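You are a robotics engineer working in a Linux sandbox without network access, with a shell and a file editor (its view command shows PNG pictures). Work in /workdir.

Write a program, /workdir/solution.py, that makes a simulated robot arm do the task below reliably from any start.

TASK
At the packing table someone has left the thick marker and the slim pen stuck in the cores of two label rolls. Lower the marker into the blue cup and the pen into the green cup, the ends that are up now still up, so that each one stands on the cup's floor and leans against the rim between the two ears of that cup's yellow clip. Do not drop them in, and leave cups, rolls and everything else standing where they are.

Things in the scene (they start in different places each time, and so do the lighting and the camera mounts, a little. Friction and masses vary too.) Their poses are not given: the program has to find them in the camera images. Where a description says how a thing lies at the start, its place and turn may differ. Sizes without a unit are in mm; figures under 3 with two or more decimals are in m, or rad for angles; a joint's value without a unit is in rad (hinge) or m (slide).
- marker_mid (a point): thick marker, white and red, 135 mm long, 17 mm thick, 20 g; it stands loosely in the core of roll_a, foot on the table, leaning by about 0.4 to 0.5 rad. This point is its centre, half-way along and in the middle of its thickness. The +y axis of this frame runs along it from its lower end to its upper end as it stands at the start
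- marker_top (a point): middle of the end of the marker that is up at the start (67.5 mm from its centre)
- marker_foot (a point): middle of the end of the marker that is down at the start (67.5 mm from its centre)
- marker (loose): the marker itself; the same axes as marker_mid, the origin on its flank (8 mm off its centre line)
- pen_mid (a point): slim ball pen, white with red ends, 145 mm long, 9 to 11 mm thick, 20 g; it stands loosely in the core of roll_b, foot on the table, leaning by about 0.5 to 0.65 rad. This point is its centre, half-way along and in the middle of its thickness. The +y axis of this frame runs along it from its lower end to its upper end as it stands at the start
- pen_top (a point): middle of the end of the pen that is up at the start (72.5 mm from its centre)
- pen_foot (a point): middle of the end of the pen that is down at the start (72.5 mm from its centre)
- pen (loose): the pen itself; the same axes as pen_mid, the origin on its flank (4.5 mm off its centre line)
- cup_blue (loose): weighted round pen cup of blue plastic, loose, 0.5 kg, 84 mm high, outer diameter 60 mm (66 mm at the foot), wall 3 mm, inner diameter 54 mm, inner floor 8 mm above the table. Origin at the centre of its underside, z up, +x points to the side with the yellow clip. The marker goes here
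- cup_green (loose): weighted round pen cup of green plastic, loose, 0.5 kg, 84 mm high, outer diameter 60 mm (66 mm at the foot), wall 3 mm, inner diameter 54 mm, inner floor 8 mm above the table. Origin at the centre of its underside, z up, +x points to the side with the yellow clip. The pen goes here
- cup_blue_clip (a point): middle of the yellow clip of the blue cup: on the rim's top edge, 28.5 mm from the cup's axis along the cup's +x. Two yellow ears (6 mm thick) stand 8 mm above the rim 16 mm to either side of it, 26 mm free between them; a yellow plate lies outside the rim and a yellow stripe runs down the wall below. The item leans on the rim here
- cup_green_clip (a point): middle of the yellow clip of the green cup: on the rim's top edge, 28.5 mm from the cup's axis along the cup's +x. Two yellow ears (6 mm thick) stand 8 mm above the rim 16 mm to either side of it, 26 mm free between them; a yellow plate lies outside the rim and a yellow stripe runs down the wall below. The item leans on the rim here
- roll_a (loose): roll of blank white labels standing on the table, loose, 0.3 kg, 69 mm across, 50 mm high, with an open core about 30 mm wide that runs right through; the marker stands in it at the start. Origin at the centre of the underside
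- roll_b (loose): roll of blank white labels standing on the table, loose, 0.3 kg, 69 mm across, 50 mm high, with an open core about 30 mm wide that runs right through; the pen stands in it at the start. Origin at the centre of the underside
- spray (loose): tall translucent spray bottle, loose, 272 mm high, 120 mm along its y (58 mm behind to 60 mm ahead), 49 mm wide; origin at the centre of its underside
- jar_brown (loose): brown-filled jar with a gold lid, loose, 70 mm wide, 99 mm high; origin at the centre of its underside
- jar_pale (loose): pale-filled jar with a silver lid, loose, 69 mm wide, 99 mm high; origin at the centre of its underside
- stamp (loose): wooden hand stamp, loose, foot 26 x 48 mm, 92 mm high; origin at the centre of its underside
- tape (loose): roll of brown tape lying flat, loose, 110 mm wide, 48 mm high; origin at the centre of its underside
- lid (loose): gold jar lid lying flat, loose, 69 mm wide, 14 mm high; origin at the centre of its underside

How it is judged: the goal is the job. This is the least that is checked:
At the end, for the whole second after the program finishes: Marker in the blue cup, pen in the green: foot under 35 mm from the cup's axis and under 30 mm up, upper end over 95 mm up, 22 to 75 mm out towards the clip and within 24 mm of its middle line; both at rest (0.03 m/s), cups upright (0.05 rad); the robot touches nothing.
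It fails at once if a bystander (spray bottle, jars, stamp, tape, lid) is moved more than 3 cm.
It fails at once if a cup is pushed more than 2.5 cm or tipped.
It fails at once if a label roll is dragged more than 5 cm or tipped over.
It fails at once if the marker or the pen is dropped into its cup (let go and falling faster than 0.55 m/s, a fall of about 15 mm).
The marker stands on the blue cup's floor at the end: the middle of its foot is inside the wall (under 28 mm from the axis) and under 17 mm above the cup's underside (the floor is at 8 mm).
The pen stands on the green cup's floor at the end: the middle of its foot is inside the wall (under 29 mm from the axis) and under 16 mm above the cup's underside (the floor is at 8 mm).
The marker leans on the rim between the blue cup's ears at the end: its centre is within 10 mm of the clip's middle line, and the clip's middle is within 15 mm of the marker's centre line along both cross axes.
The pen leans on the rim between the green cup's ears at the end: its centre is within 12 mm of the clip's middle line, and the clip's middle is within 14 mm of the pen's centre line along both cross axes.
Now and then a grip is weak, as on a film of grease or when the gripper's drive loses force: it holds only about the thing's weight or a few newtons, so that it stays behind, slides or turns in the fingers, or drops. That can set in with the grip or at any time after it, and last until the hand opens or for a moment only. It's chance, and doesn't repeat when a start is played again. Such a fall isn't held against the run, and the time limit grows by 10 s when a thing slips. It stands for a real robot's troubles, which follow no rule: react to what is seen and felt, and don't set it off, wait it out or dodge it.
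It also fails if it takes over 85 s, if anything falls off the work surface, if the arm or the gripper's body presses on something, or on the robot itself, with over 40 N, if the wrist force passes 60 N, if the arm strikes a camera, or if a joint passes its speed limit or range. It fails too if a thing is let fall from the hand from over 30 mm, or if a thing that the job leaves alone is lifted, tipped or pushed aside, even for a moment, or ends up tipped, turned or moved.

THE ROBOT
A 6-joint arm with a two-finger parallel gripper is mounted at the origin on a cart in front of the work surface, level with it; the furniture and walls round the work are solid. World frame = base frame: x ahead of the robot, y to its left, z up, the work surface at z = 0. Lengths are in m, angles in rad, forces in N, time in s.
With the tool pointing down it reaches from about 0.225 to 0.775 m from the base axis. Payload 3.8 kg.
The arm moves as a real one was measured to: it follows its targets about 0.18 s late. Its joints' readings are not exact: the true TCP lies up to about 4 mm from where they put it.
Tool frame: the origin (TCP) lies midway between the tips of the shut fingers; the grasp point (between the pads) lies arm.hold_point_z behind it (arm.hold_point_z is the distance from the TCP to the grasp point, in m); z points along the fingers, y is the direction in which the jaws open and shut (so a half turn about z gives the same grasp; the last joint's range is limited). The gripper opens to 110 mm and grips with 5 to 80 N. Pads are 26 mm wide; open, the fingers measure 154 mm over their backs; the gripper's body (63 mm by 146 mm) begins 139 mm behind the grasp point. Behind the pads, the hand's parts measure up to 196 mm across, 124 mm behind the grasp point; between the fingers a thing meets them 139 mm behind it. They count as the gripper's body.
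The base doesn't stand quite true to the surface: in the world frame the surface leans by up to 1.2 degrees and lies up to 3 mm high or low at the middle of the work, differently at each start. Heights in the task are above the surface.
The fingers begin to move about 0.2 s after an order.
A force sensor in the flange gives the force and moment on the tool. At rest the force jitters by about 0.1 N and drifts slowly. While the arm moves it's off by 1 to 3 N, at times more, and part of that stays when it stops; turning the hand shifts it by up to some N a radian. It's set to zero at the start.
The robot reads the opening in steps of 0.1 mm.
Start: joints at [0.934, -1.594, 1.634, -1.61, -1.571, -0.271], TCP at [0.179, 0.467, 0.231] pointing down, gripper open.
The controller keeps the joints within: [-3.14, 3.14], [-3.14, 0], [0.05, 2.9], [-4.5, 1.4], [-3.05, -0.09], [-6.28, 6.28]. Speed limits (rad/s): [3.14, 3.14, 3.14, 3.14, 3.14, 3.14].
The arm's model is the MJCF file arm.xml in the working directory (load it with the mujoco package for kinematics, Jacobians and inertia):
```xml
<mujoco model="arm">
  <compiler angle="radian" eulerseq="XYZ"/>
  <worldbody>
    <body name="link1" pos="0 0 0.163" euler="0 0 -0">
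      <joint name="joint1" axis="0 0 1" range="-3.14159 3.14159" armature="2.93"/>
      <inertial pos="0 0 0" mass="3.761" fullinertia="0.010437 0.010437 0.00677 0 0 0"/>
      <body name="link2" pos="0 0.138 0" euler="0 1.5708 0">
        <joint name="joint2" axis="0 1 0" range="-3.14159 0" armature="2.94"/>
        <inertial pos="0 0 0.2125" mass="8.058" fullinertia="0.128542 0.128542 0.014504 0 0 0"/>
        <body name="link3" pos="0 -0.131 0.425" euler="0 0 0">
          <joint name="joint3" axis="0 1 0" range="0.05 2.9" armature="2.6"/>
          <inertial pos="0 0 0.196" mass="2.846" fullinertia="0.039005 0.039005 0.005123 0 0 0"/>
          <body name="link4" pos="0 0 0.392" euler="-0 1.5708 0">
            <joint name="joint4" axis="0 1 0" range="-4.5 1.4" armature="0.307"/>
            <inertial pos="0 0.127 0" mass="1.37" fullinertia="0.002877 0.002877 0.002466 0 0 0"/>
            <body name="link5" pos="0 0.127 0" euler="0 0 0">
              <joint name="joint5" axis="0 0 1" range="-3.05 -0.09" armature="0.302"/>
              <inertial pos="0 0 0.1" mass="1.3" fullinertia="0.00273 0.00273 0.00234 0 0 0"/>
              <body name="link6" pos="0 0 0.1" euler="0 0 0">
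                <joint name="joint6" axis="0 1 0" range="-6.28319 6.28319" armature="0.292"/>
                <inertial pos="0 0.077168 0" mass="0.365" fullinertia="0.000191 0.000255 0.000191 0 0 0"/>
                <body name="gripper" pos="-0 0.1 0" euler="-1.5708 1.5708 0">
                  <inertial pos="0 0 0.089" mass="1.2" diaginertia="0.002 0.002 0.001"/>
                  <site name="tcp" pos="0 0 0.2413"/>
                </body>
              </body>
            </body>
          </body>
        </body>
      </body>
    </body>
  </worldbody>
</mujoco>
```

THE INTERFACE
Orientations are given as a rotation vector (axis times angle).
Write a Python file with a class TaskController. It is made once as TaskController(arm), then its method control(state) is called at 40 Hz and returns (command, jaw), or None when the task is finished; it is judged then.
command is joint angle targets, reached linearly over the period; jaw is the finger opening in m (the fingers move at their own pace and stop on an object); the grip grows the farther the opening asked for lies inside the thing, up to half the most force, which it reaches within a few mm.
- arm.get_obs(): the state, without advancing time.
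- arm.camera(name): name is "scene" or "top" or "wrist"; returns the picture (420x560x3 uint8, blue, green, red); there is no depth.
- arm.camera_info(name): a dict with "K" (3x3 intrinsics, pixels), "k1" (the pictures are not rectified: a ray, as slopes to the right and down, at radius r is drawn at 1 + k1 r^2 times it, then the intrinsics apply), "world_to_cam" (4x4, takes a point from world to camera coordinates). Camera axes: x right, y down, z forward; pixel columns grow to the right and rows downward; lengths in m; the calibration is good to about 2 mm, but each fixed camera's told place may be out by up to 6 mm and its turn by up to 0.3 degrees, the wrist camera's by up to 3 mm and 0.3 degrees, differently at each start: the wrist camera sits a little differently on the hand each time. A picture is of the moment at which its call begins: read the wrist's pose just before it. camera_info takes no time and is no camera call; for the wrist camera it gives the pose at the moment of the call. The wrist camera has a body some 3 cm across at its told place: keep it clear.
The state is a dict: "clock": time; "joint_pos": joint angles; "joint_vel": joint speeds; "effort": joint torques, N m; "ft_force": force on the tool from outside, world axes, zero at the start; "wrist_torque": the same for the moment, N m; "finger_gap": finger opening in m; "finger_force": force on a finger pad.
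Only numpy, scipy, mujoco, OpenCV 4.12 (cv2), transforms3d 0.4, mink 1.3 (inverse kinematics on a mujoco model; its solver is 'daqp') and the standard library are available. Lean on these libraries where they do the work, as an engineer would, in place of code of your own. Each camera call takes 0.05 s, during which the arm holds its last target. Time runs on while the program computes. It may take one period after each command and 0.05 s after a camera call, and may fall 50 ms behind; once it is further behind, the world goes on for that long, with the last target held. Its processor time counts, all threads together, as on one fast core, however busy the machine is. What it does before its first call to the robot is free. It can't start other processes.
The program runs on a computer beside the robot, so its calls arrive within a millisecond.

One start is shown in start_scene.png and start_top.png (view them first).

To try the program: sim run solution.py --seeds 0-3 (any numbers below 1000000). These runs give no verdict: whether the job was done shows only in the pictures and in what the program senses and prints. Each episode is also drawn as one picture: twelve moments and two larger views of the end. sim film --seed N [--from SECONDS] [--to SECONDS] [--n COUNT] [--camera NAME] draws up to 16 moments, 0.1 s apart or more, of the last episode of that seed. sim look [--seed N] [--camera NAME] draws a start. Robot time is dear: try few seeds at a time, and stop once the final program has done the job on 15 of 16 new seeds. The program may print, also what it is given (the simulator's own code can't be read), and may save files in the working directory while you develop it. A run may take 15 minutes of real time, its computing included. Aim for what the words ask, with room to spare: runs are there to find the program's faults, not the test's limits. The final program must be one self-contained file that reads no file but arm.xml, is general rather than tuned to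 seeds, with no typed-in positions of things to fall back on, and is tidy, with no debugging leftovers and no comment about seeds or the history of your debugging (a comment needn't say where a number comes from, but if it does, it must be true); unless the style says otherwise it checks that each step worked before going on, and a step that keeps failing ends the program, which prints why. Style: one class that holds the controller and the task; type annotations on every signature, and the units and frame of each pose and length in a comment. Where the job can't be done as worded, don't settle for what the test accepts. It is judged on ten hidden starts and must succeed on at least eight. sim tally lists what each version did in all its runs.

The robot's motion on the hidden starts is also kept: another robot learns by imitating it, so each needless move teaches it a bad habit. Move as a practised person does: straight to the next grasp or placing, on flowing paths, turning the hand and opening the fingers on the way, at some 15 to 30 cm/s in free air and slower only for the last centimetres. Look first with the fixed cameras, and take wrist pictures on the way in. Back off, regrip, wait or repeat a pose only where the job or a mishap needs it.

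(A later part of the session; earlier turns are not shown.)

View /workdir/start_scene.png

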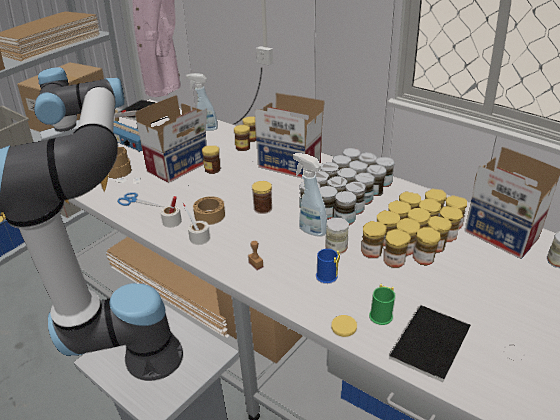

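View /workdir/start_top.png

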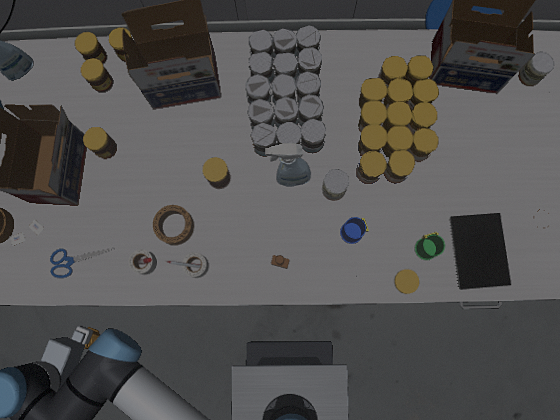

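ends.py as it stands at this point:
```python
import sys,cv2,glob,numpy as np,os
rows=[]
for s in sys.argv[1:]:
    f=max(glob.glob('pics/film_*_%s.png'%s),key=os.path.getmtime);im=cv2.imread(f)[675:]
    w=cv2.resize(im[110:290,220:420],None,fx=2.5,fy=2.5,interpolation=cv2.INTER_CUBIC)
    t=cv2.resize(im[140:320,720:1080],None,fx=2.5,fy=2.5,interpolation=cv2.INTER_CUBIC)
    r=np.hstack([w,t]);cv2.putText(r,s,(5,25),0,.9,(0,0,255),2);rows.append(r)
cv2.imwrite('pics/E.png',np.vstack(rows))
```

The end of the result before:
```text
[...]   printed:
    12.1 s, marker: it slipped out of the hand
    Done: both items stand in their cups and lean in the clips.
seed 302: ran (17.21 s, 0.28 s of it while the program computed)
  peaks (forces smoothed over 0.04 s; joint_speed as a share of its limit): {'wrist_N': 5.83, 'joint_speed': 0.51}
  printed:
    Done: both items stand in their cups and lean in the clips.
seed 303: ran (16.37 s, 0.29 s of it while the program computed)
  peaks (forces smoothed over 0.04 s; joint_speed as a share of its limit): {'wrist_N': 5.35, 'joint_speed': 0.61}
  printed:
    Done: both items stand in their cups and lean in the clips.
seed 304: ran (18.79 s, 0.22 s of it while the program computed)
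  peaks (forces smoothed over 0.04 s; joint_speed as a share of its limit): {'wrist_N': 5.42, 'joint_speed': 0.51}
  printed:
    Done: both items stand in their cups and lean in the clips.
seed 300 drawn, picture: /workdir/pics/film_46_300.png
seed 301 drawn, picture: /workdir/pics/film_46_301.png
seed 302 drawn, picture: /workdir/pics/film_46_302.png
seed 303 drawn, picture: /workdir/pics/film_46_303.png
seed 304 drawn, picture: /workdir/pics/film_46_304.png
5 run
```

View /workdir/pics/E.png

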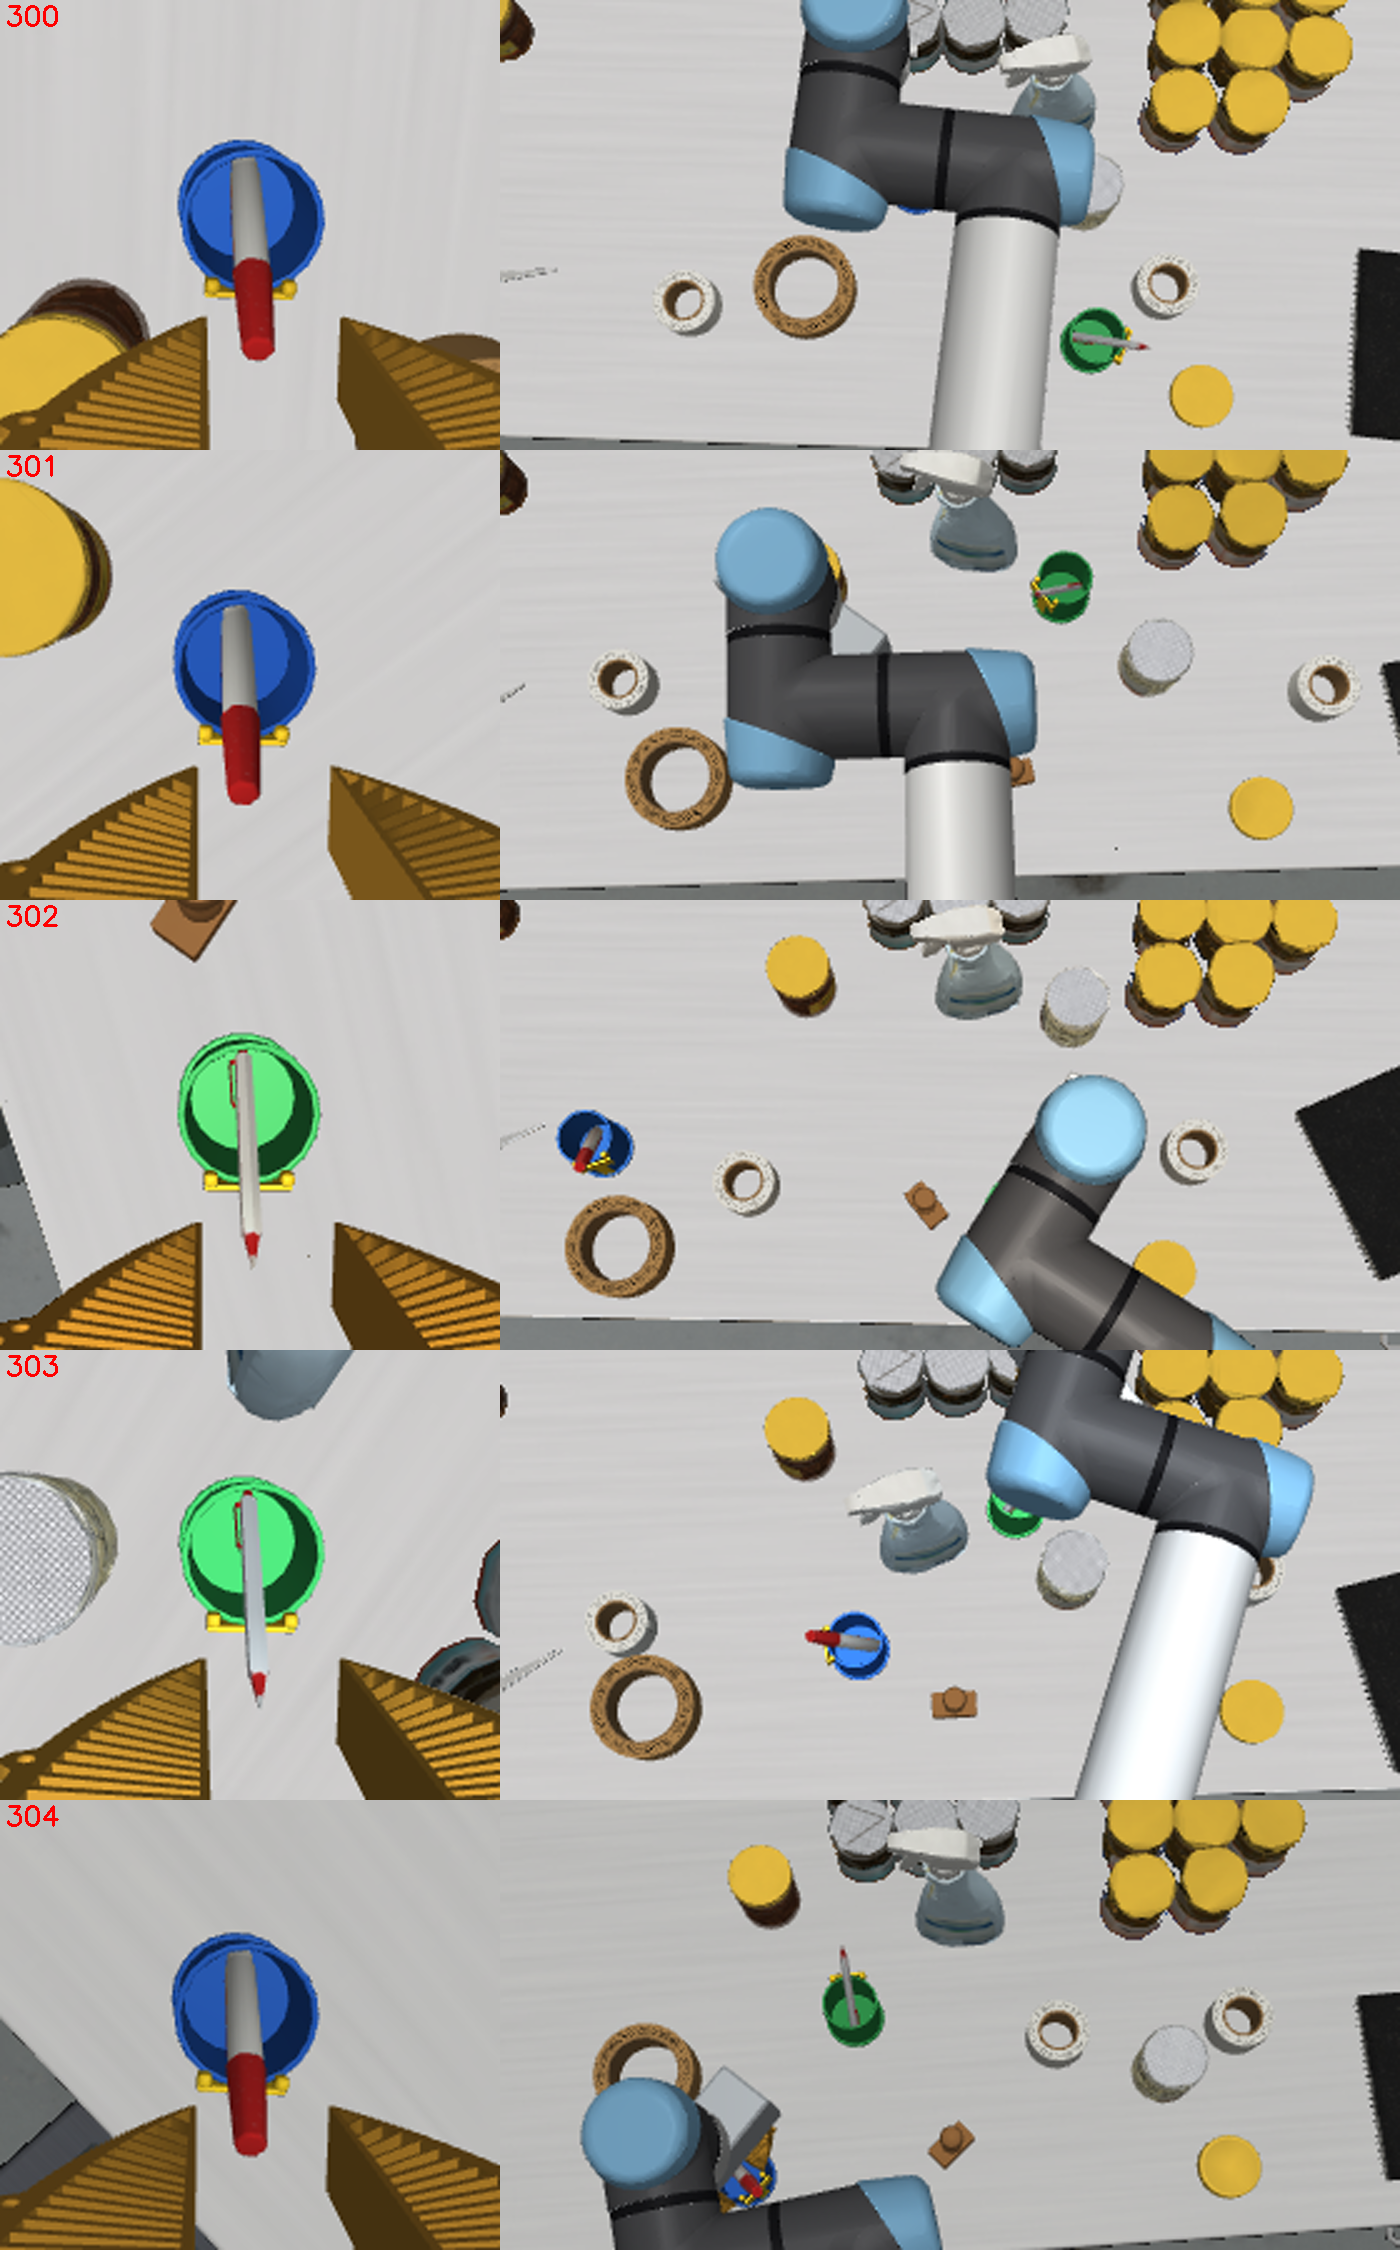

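```bash
cd /workdir && sim film --seed 301 --from 11 --to 15.5 --n 12 --camera wrist; sim run solution.py --seeds 305-309 && python ends.py 305 306 307 308 309
```

View /workdir/pics/E.png

```text
picture: /workdir/pics/part_1_301.png
seed 305: ran (17.31 s, 0.26 s of it while the program computed)
  peaks (forces smoothed over 0.04 s; joint_speed as a share of its limit): {'wrist_N': 3.8, 'joint_speed': 0.55}
  printed:
    Done: both items stand in their cups and lean in the clips.
seed 306: ran (17.79 s, 0.27 s of it while the program computed)
  peaks (forces smoothed over 0.04 s; joint_speed as a share of its limit): {'wrist_N': 3.8, 'joint_speed': 0.55}
  printed:
    Done: both items stand in their cups and lean in the clips.
seed 307: ran (17.12 s, 0.27 s of it while the program computed)
  peaks (forces smoothed over 0.04 s; joint_speed as a share of its limit): {'wrist_N': 3.66, 'joint_speed': 0.52}
  printed:
    Done: both items stand in their cups and lean in the clips.
seed 308: ran (21.87 s, 0.27 s of it while the program computed)
  peaks (forces smoothed over 0.04 s; joint_speed as a share of its limit): {'wrist_N': 5.14, 'joint_speed': 0.55}
  printed:
    Done: both items stand in their cups and lean in the clips.
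seed 309: ran (16.96 s, 0.18 s of it while the program computed)
  peaks (forces smoothed over 0.04 s; joint_speed as a share of its limit): {'wrist_N': 3.73, 'joint_speed': 0.63}
  printed:
    Done: both items stand in their cups and lean in the clips.
seed 305 drawn, picture: /workdir/pics/film_51_305.png
seed 306 drawn, picture: /workdir/pics/film_51_306.png
seed 307 drawn, picture: /workdir/pics/film_51_307.png
seed 308 drawn, picture: /workdir/pics/film_51_308.png
seed 309 drawn, picture: /workdir/pics/film_51_309.png
5 run
```

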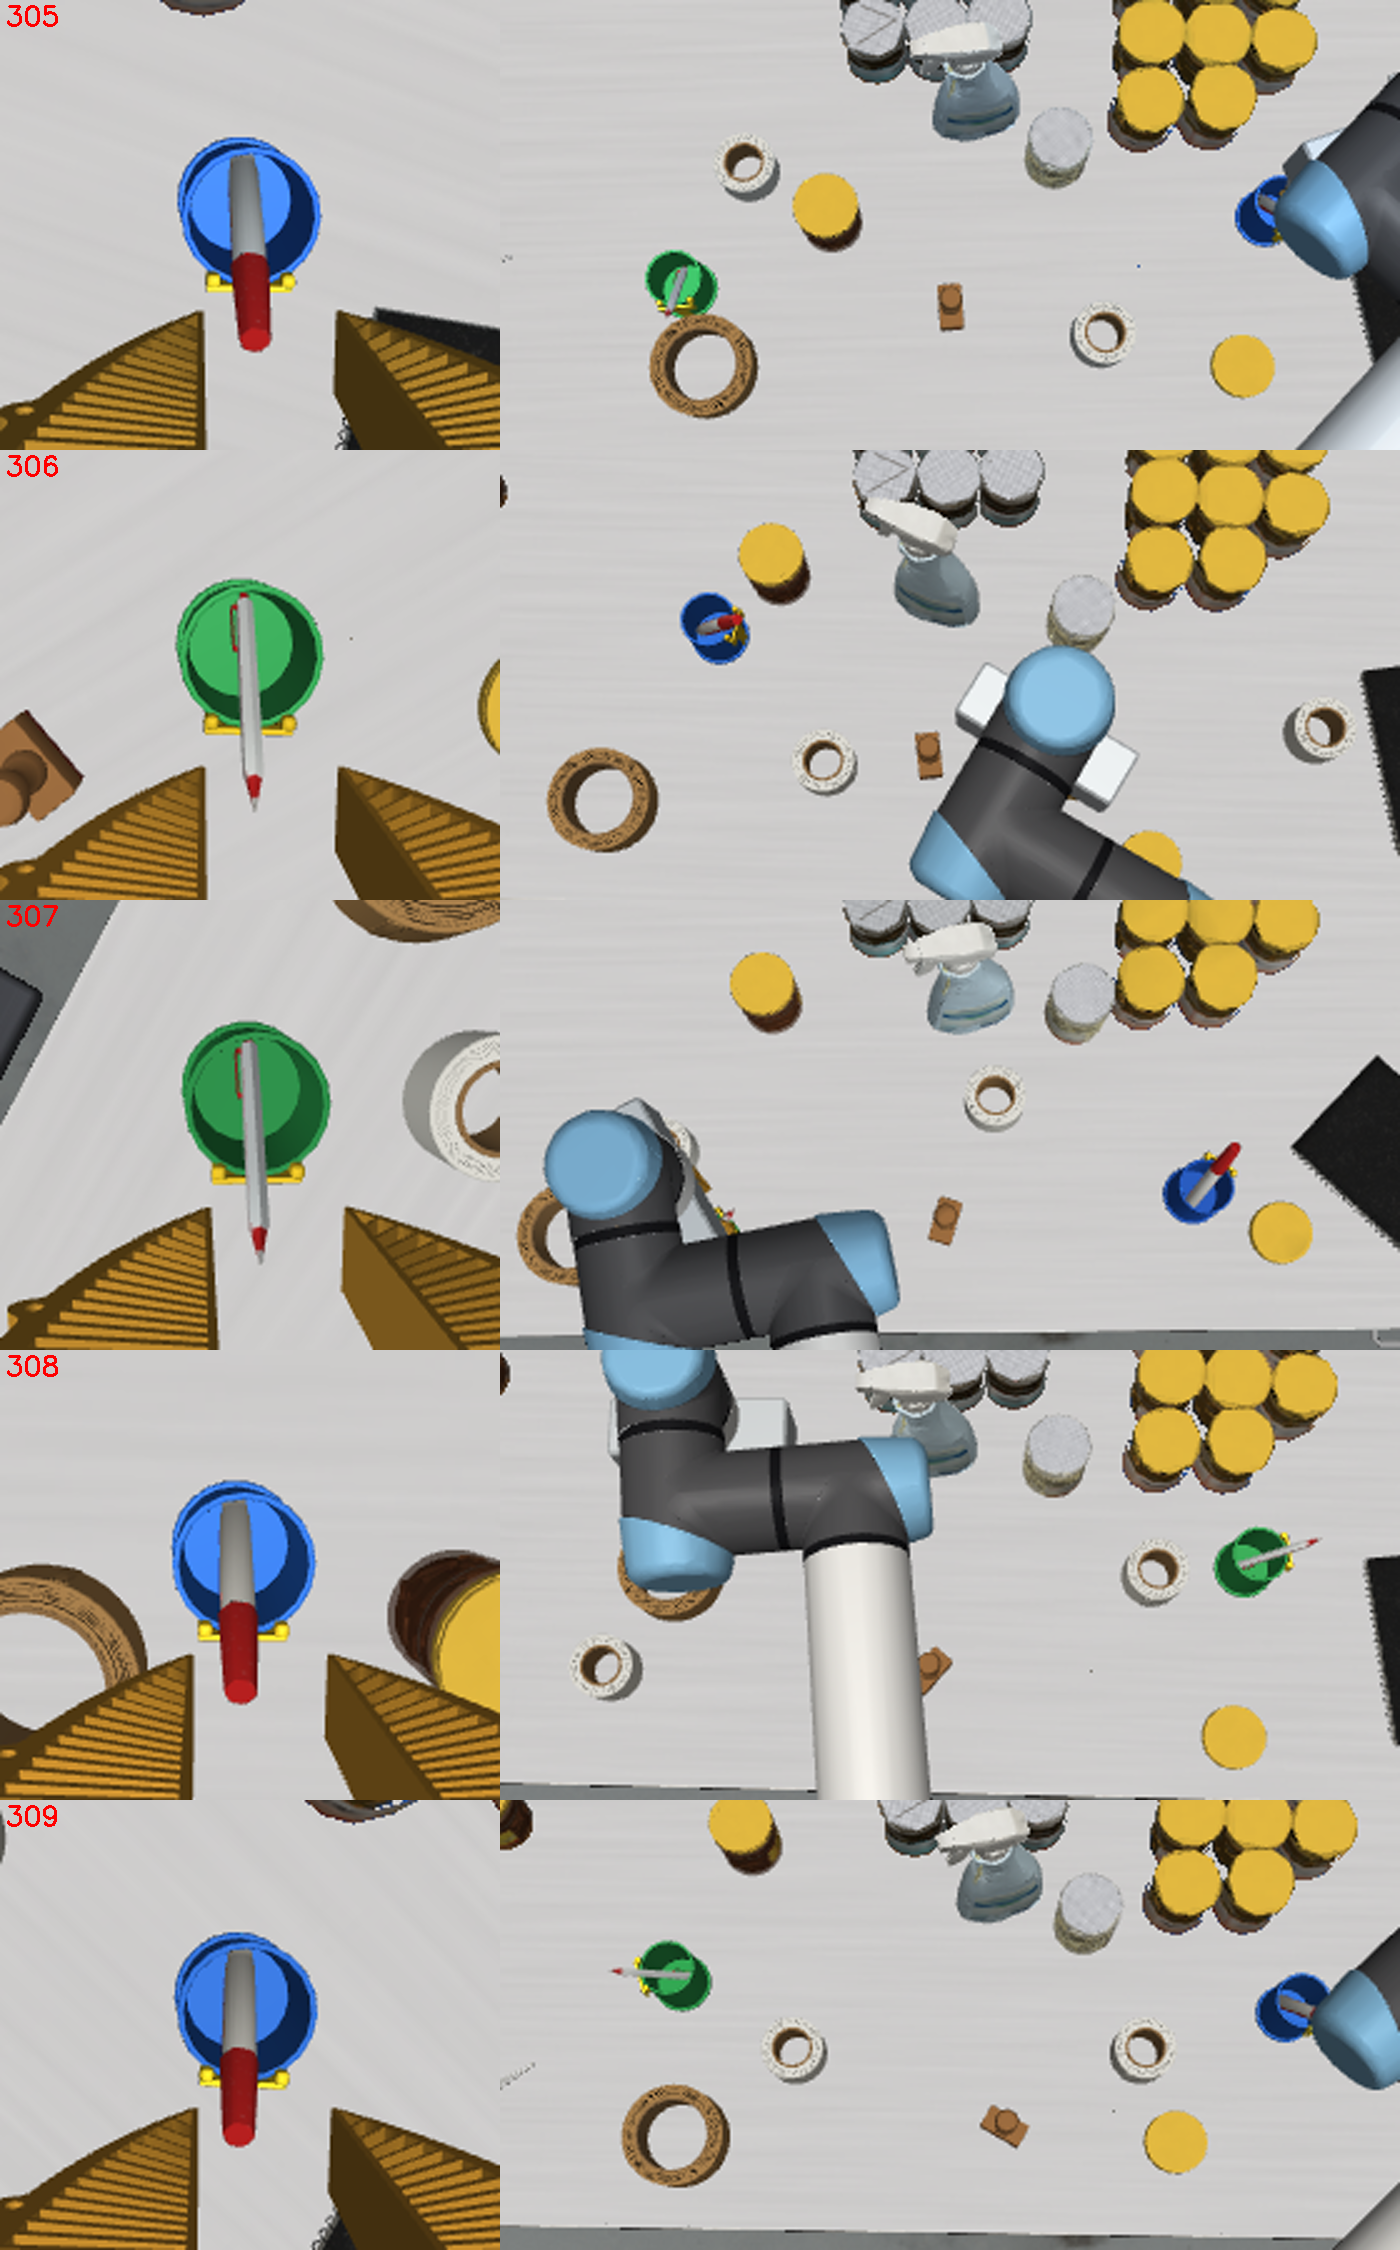

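View /workdir/pics/part_1_301.png

```bash
cd /workdir && sim run solution.py --seeds 310-315 && python ends.py 310 311 312 313 314 315; sim tally | tail -40
```

View /workdir/pics/E.png

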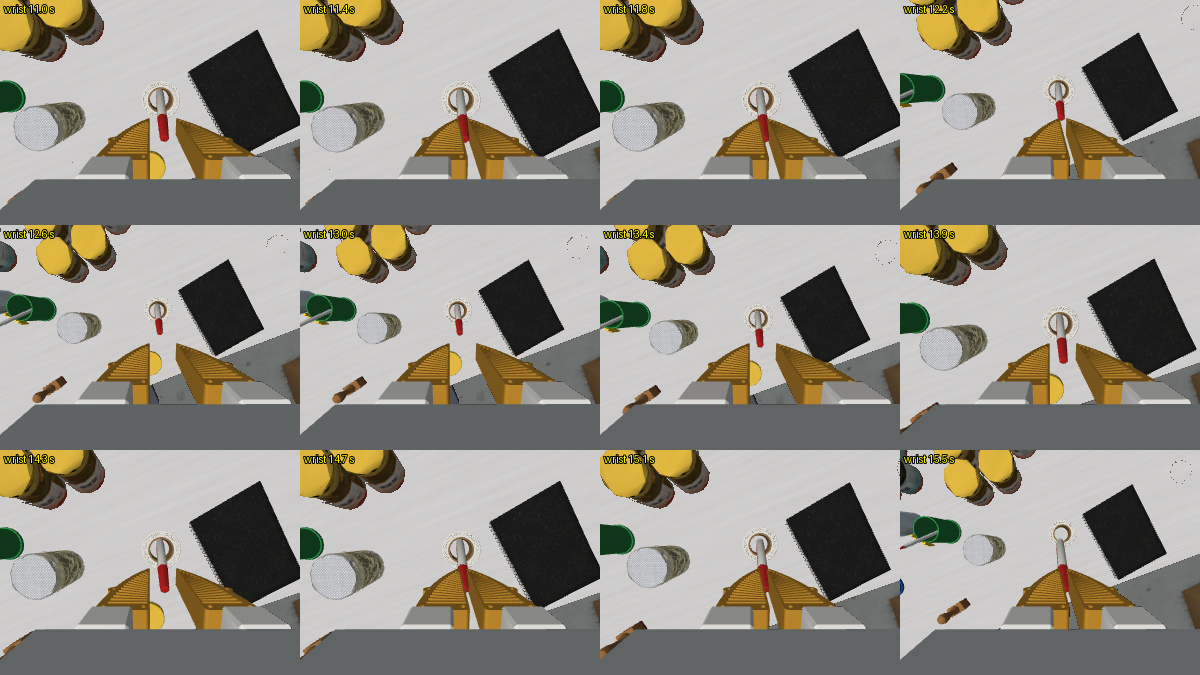

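```text
seed 310: ran (21.0 s, 0.3 s of it while the program computed)
  peaks (forces smoothed over 0.04 s; joint_speed as a share of its limit): {'wrist_N': 14.46, 'joint_speed': 0.56}
  printed:
    6.9 s, marker: the hand met something on its way
    7.2 s, marker: the hand met something on its way
    Done: both items stand in their cups and lean in the clips.
seed 311: ran (16.98 s, 0.28 s of it while the program computed)
  peaks (forces smoothed over 0.04 s; joint_speed as a share of its limit): {'wrist_N': 4.13, 'joint_speed': 0.58}
  printed:
    Done: both items stand in their cups and lean in the clips.
seed 312: ran (18.91 s, 0.31 s of it while the program computed)
  peaks (forces smoothed over 0.04 s; joint_speed as a share of its limit): {'wrist_N': 4.82, 'joint_speed': 0.53}
  printed:
    Done: both items stand in their cups and lean in the clips.
seed 313: ran (17.7 s, 0.3 s of it while the program computed)
  peaks (forces smoothed over 0.04 s; joint_speed as a share of its limit): {'wrist_N': 3.04, 'joint_speed': 0.56}
  printed:
    Done: both items stand in their cups and lean in the clips.
seed 314: ran (15.55 s, 0.25 s of it while the program computed)
  peaks (forces smoothed over 0.04 s; joint_speed as a share of its limit): {'wrist_N': 4.77, 'joint_speed': 0.67}
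  printed:
    Done: both items stand in their cups and lean in the clips.
seed 315: ran (17.57 s, 0.28 s of it while the program computed)
  peaks (forces smoothed over 0.04 s; joint_speed as a share of its limit): {'wrist_N': 4.42, 'joint_speed': 0.32}
  printed:
    Done: both items stand in their cups and lean in the clips.
seed 310 drawn, picture: /workdir/pics/film_57_310.png
seed 311 drawn, picture: /workdir/pics/film_57_311.png
seed 312 drawn, picture: /workdir/pics/film_57_312.png
seed 313 drawn, picture: /workdir/pics/film_57_313.png
seed 314 drawn, picture: /workdir/pics/film_57_314.png
seed 315 drawn, picture: /workdir/pics/film_57_315.png
6 run
versions 1-1: 1 runs
version 2, probe.py: 12 runs, on seeds 0-11; peak wrist force 0 N, highest fall 0 mm, largest shift of a thing to be left alone 0 mm
version 3, probe2.py: 1 runs, on seeds 4; peak wrist force 2 N, highest fall 0 mm, largest shift of a thing to be left alone 0 mm
version 4, dbg.py: 1 runs, on seeds 4; peak wrist force 4 N, highest fall 0 mm, largest shift of a thing to be left alone 0 mm
version 5, dbg.py: 5 runs, on seeds 5-9; peak wrist force 65 N, highest fall 68 mm, largest shift of a thing to be left alone 403 mm
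version 6, dbg.py: 2 runs, on seeds 0-1; peak wrist force 13 N, highest fall 104 mm, largest shift of a thing to be left alone 16 mm
version 7, dbg.py: 2 runs, on seeds 2-3; peak wrist force 12 N, highest fall 114 mm, largest shift of a thing to be left alone 12 mm
version 8, dbg.py: 3 runs, on seeds 1-3; peak wrist force 6 N, highest fall 105 mm, largest shift of a thing to be left alone 20 mm
version 9, dbg.py: 6 runs, on seeds 10-15; peak wrist force 6 N, highest fall 0 mm, largest shift of a thing to be left alone 1 mm
version 10, dbg.py: 2 runs, on seeds 16-17; peak wrist force 40 N, highest fall 111 mm, largest shift of a thing to be left alone 40 mm
version 11, dbg.py: 2 runs, on seeds 18-19; peak wrist force 5 N, highest fall 111 mm, largest shift of a thing to be left alone 9 mm
version 12, solution.py: 4 runs, on seeds 200-203; peak wrist force 6 N, highest fall 0 mm, largest shift of a thing to be left alone 1 mm
version 13, solution.py as it stands: 16 runs, on seeds 300-315; peak wrist force 14 N, highest fall 0 mm, largest shift of a thing to be left alone 11 mm
```

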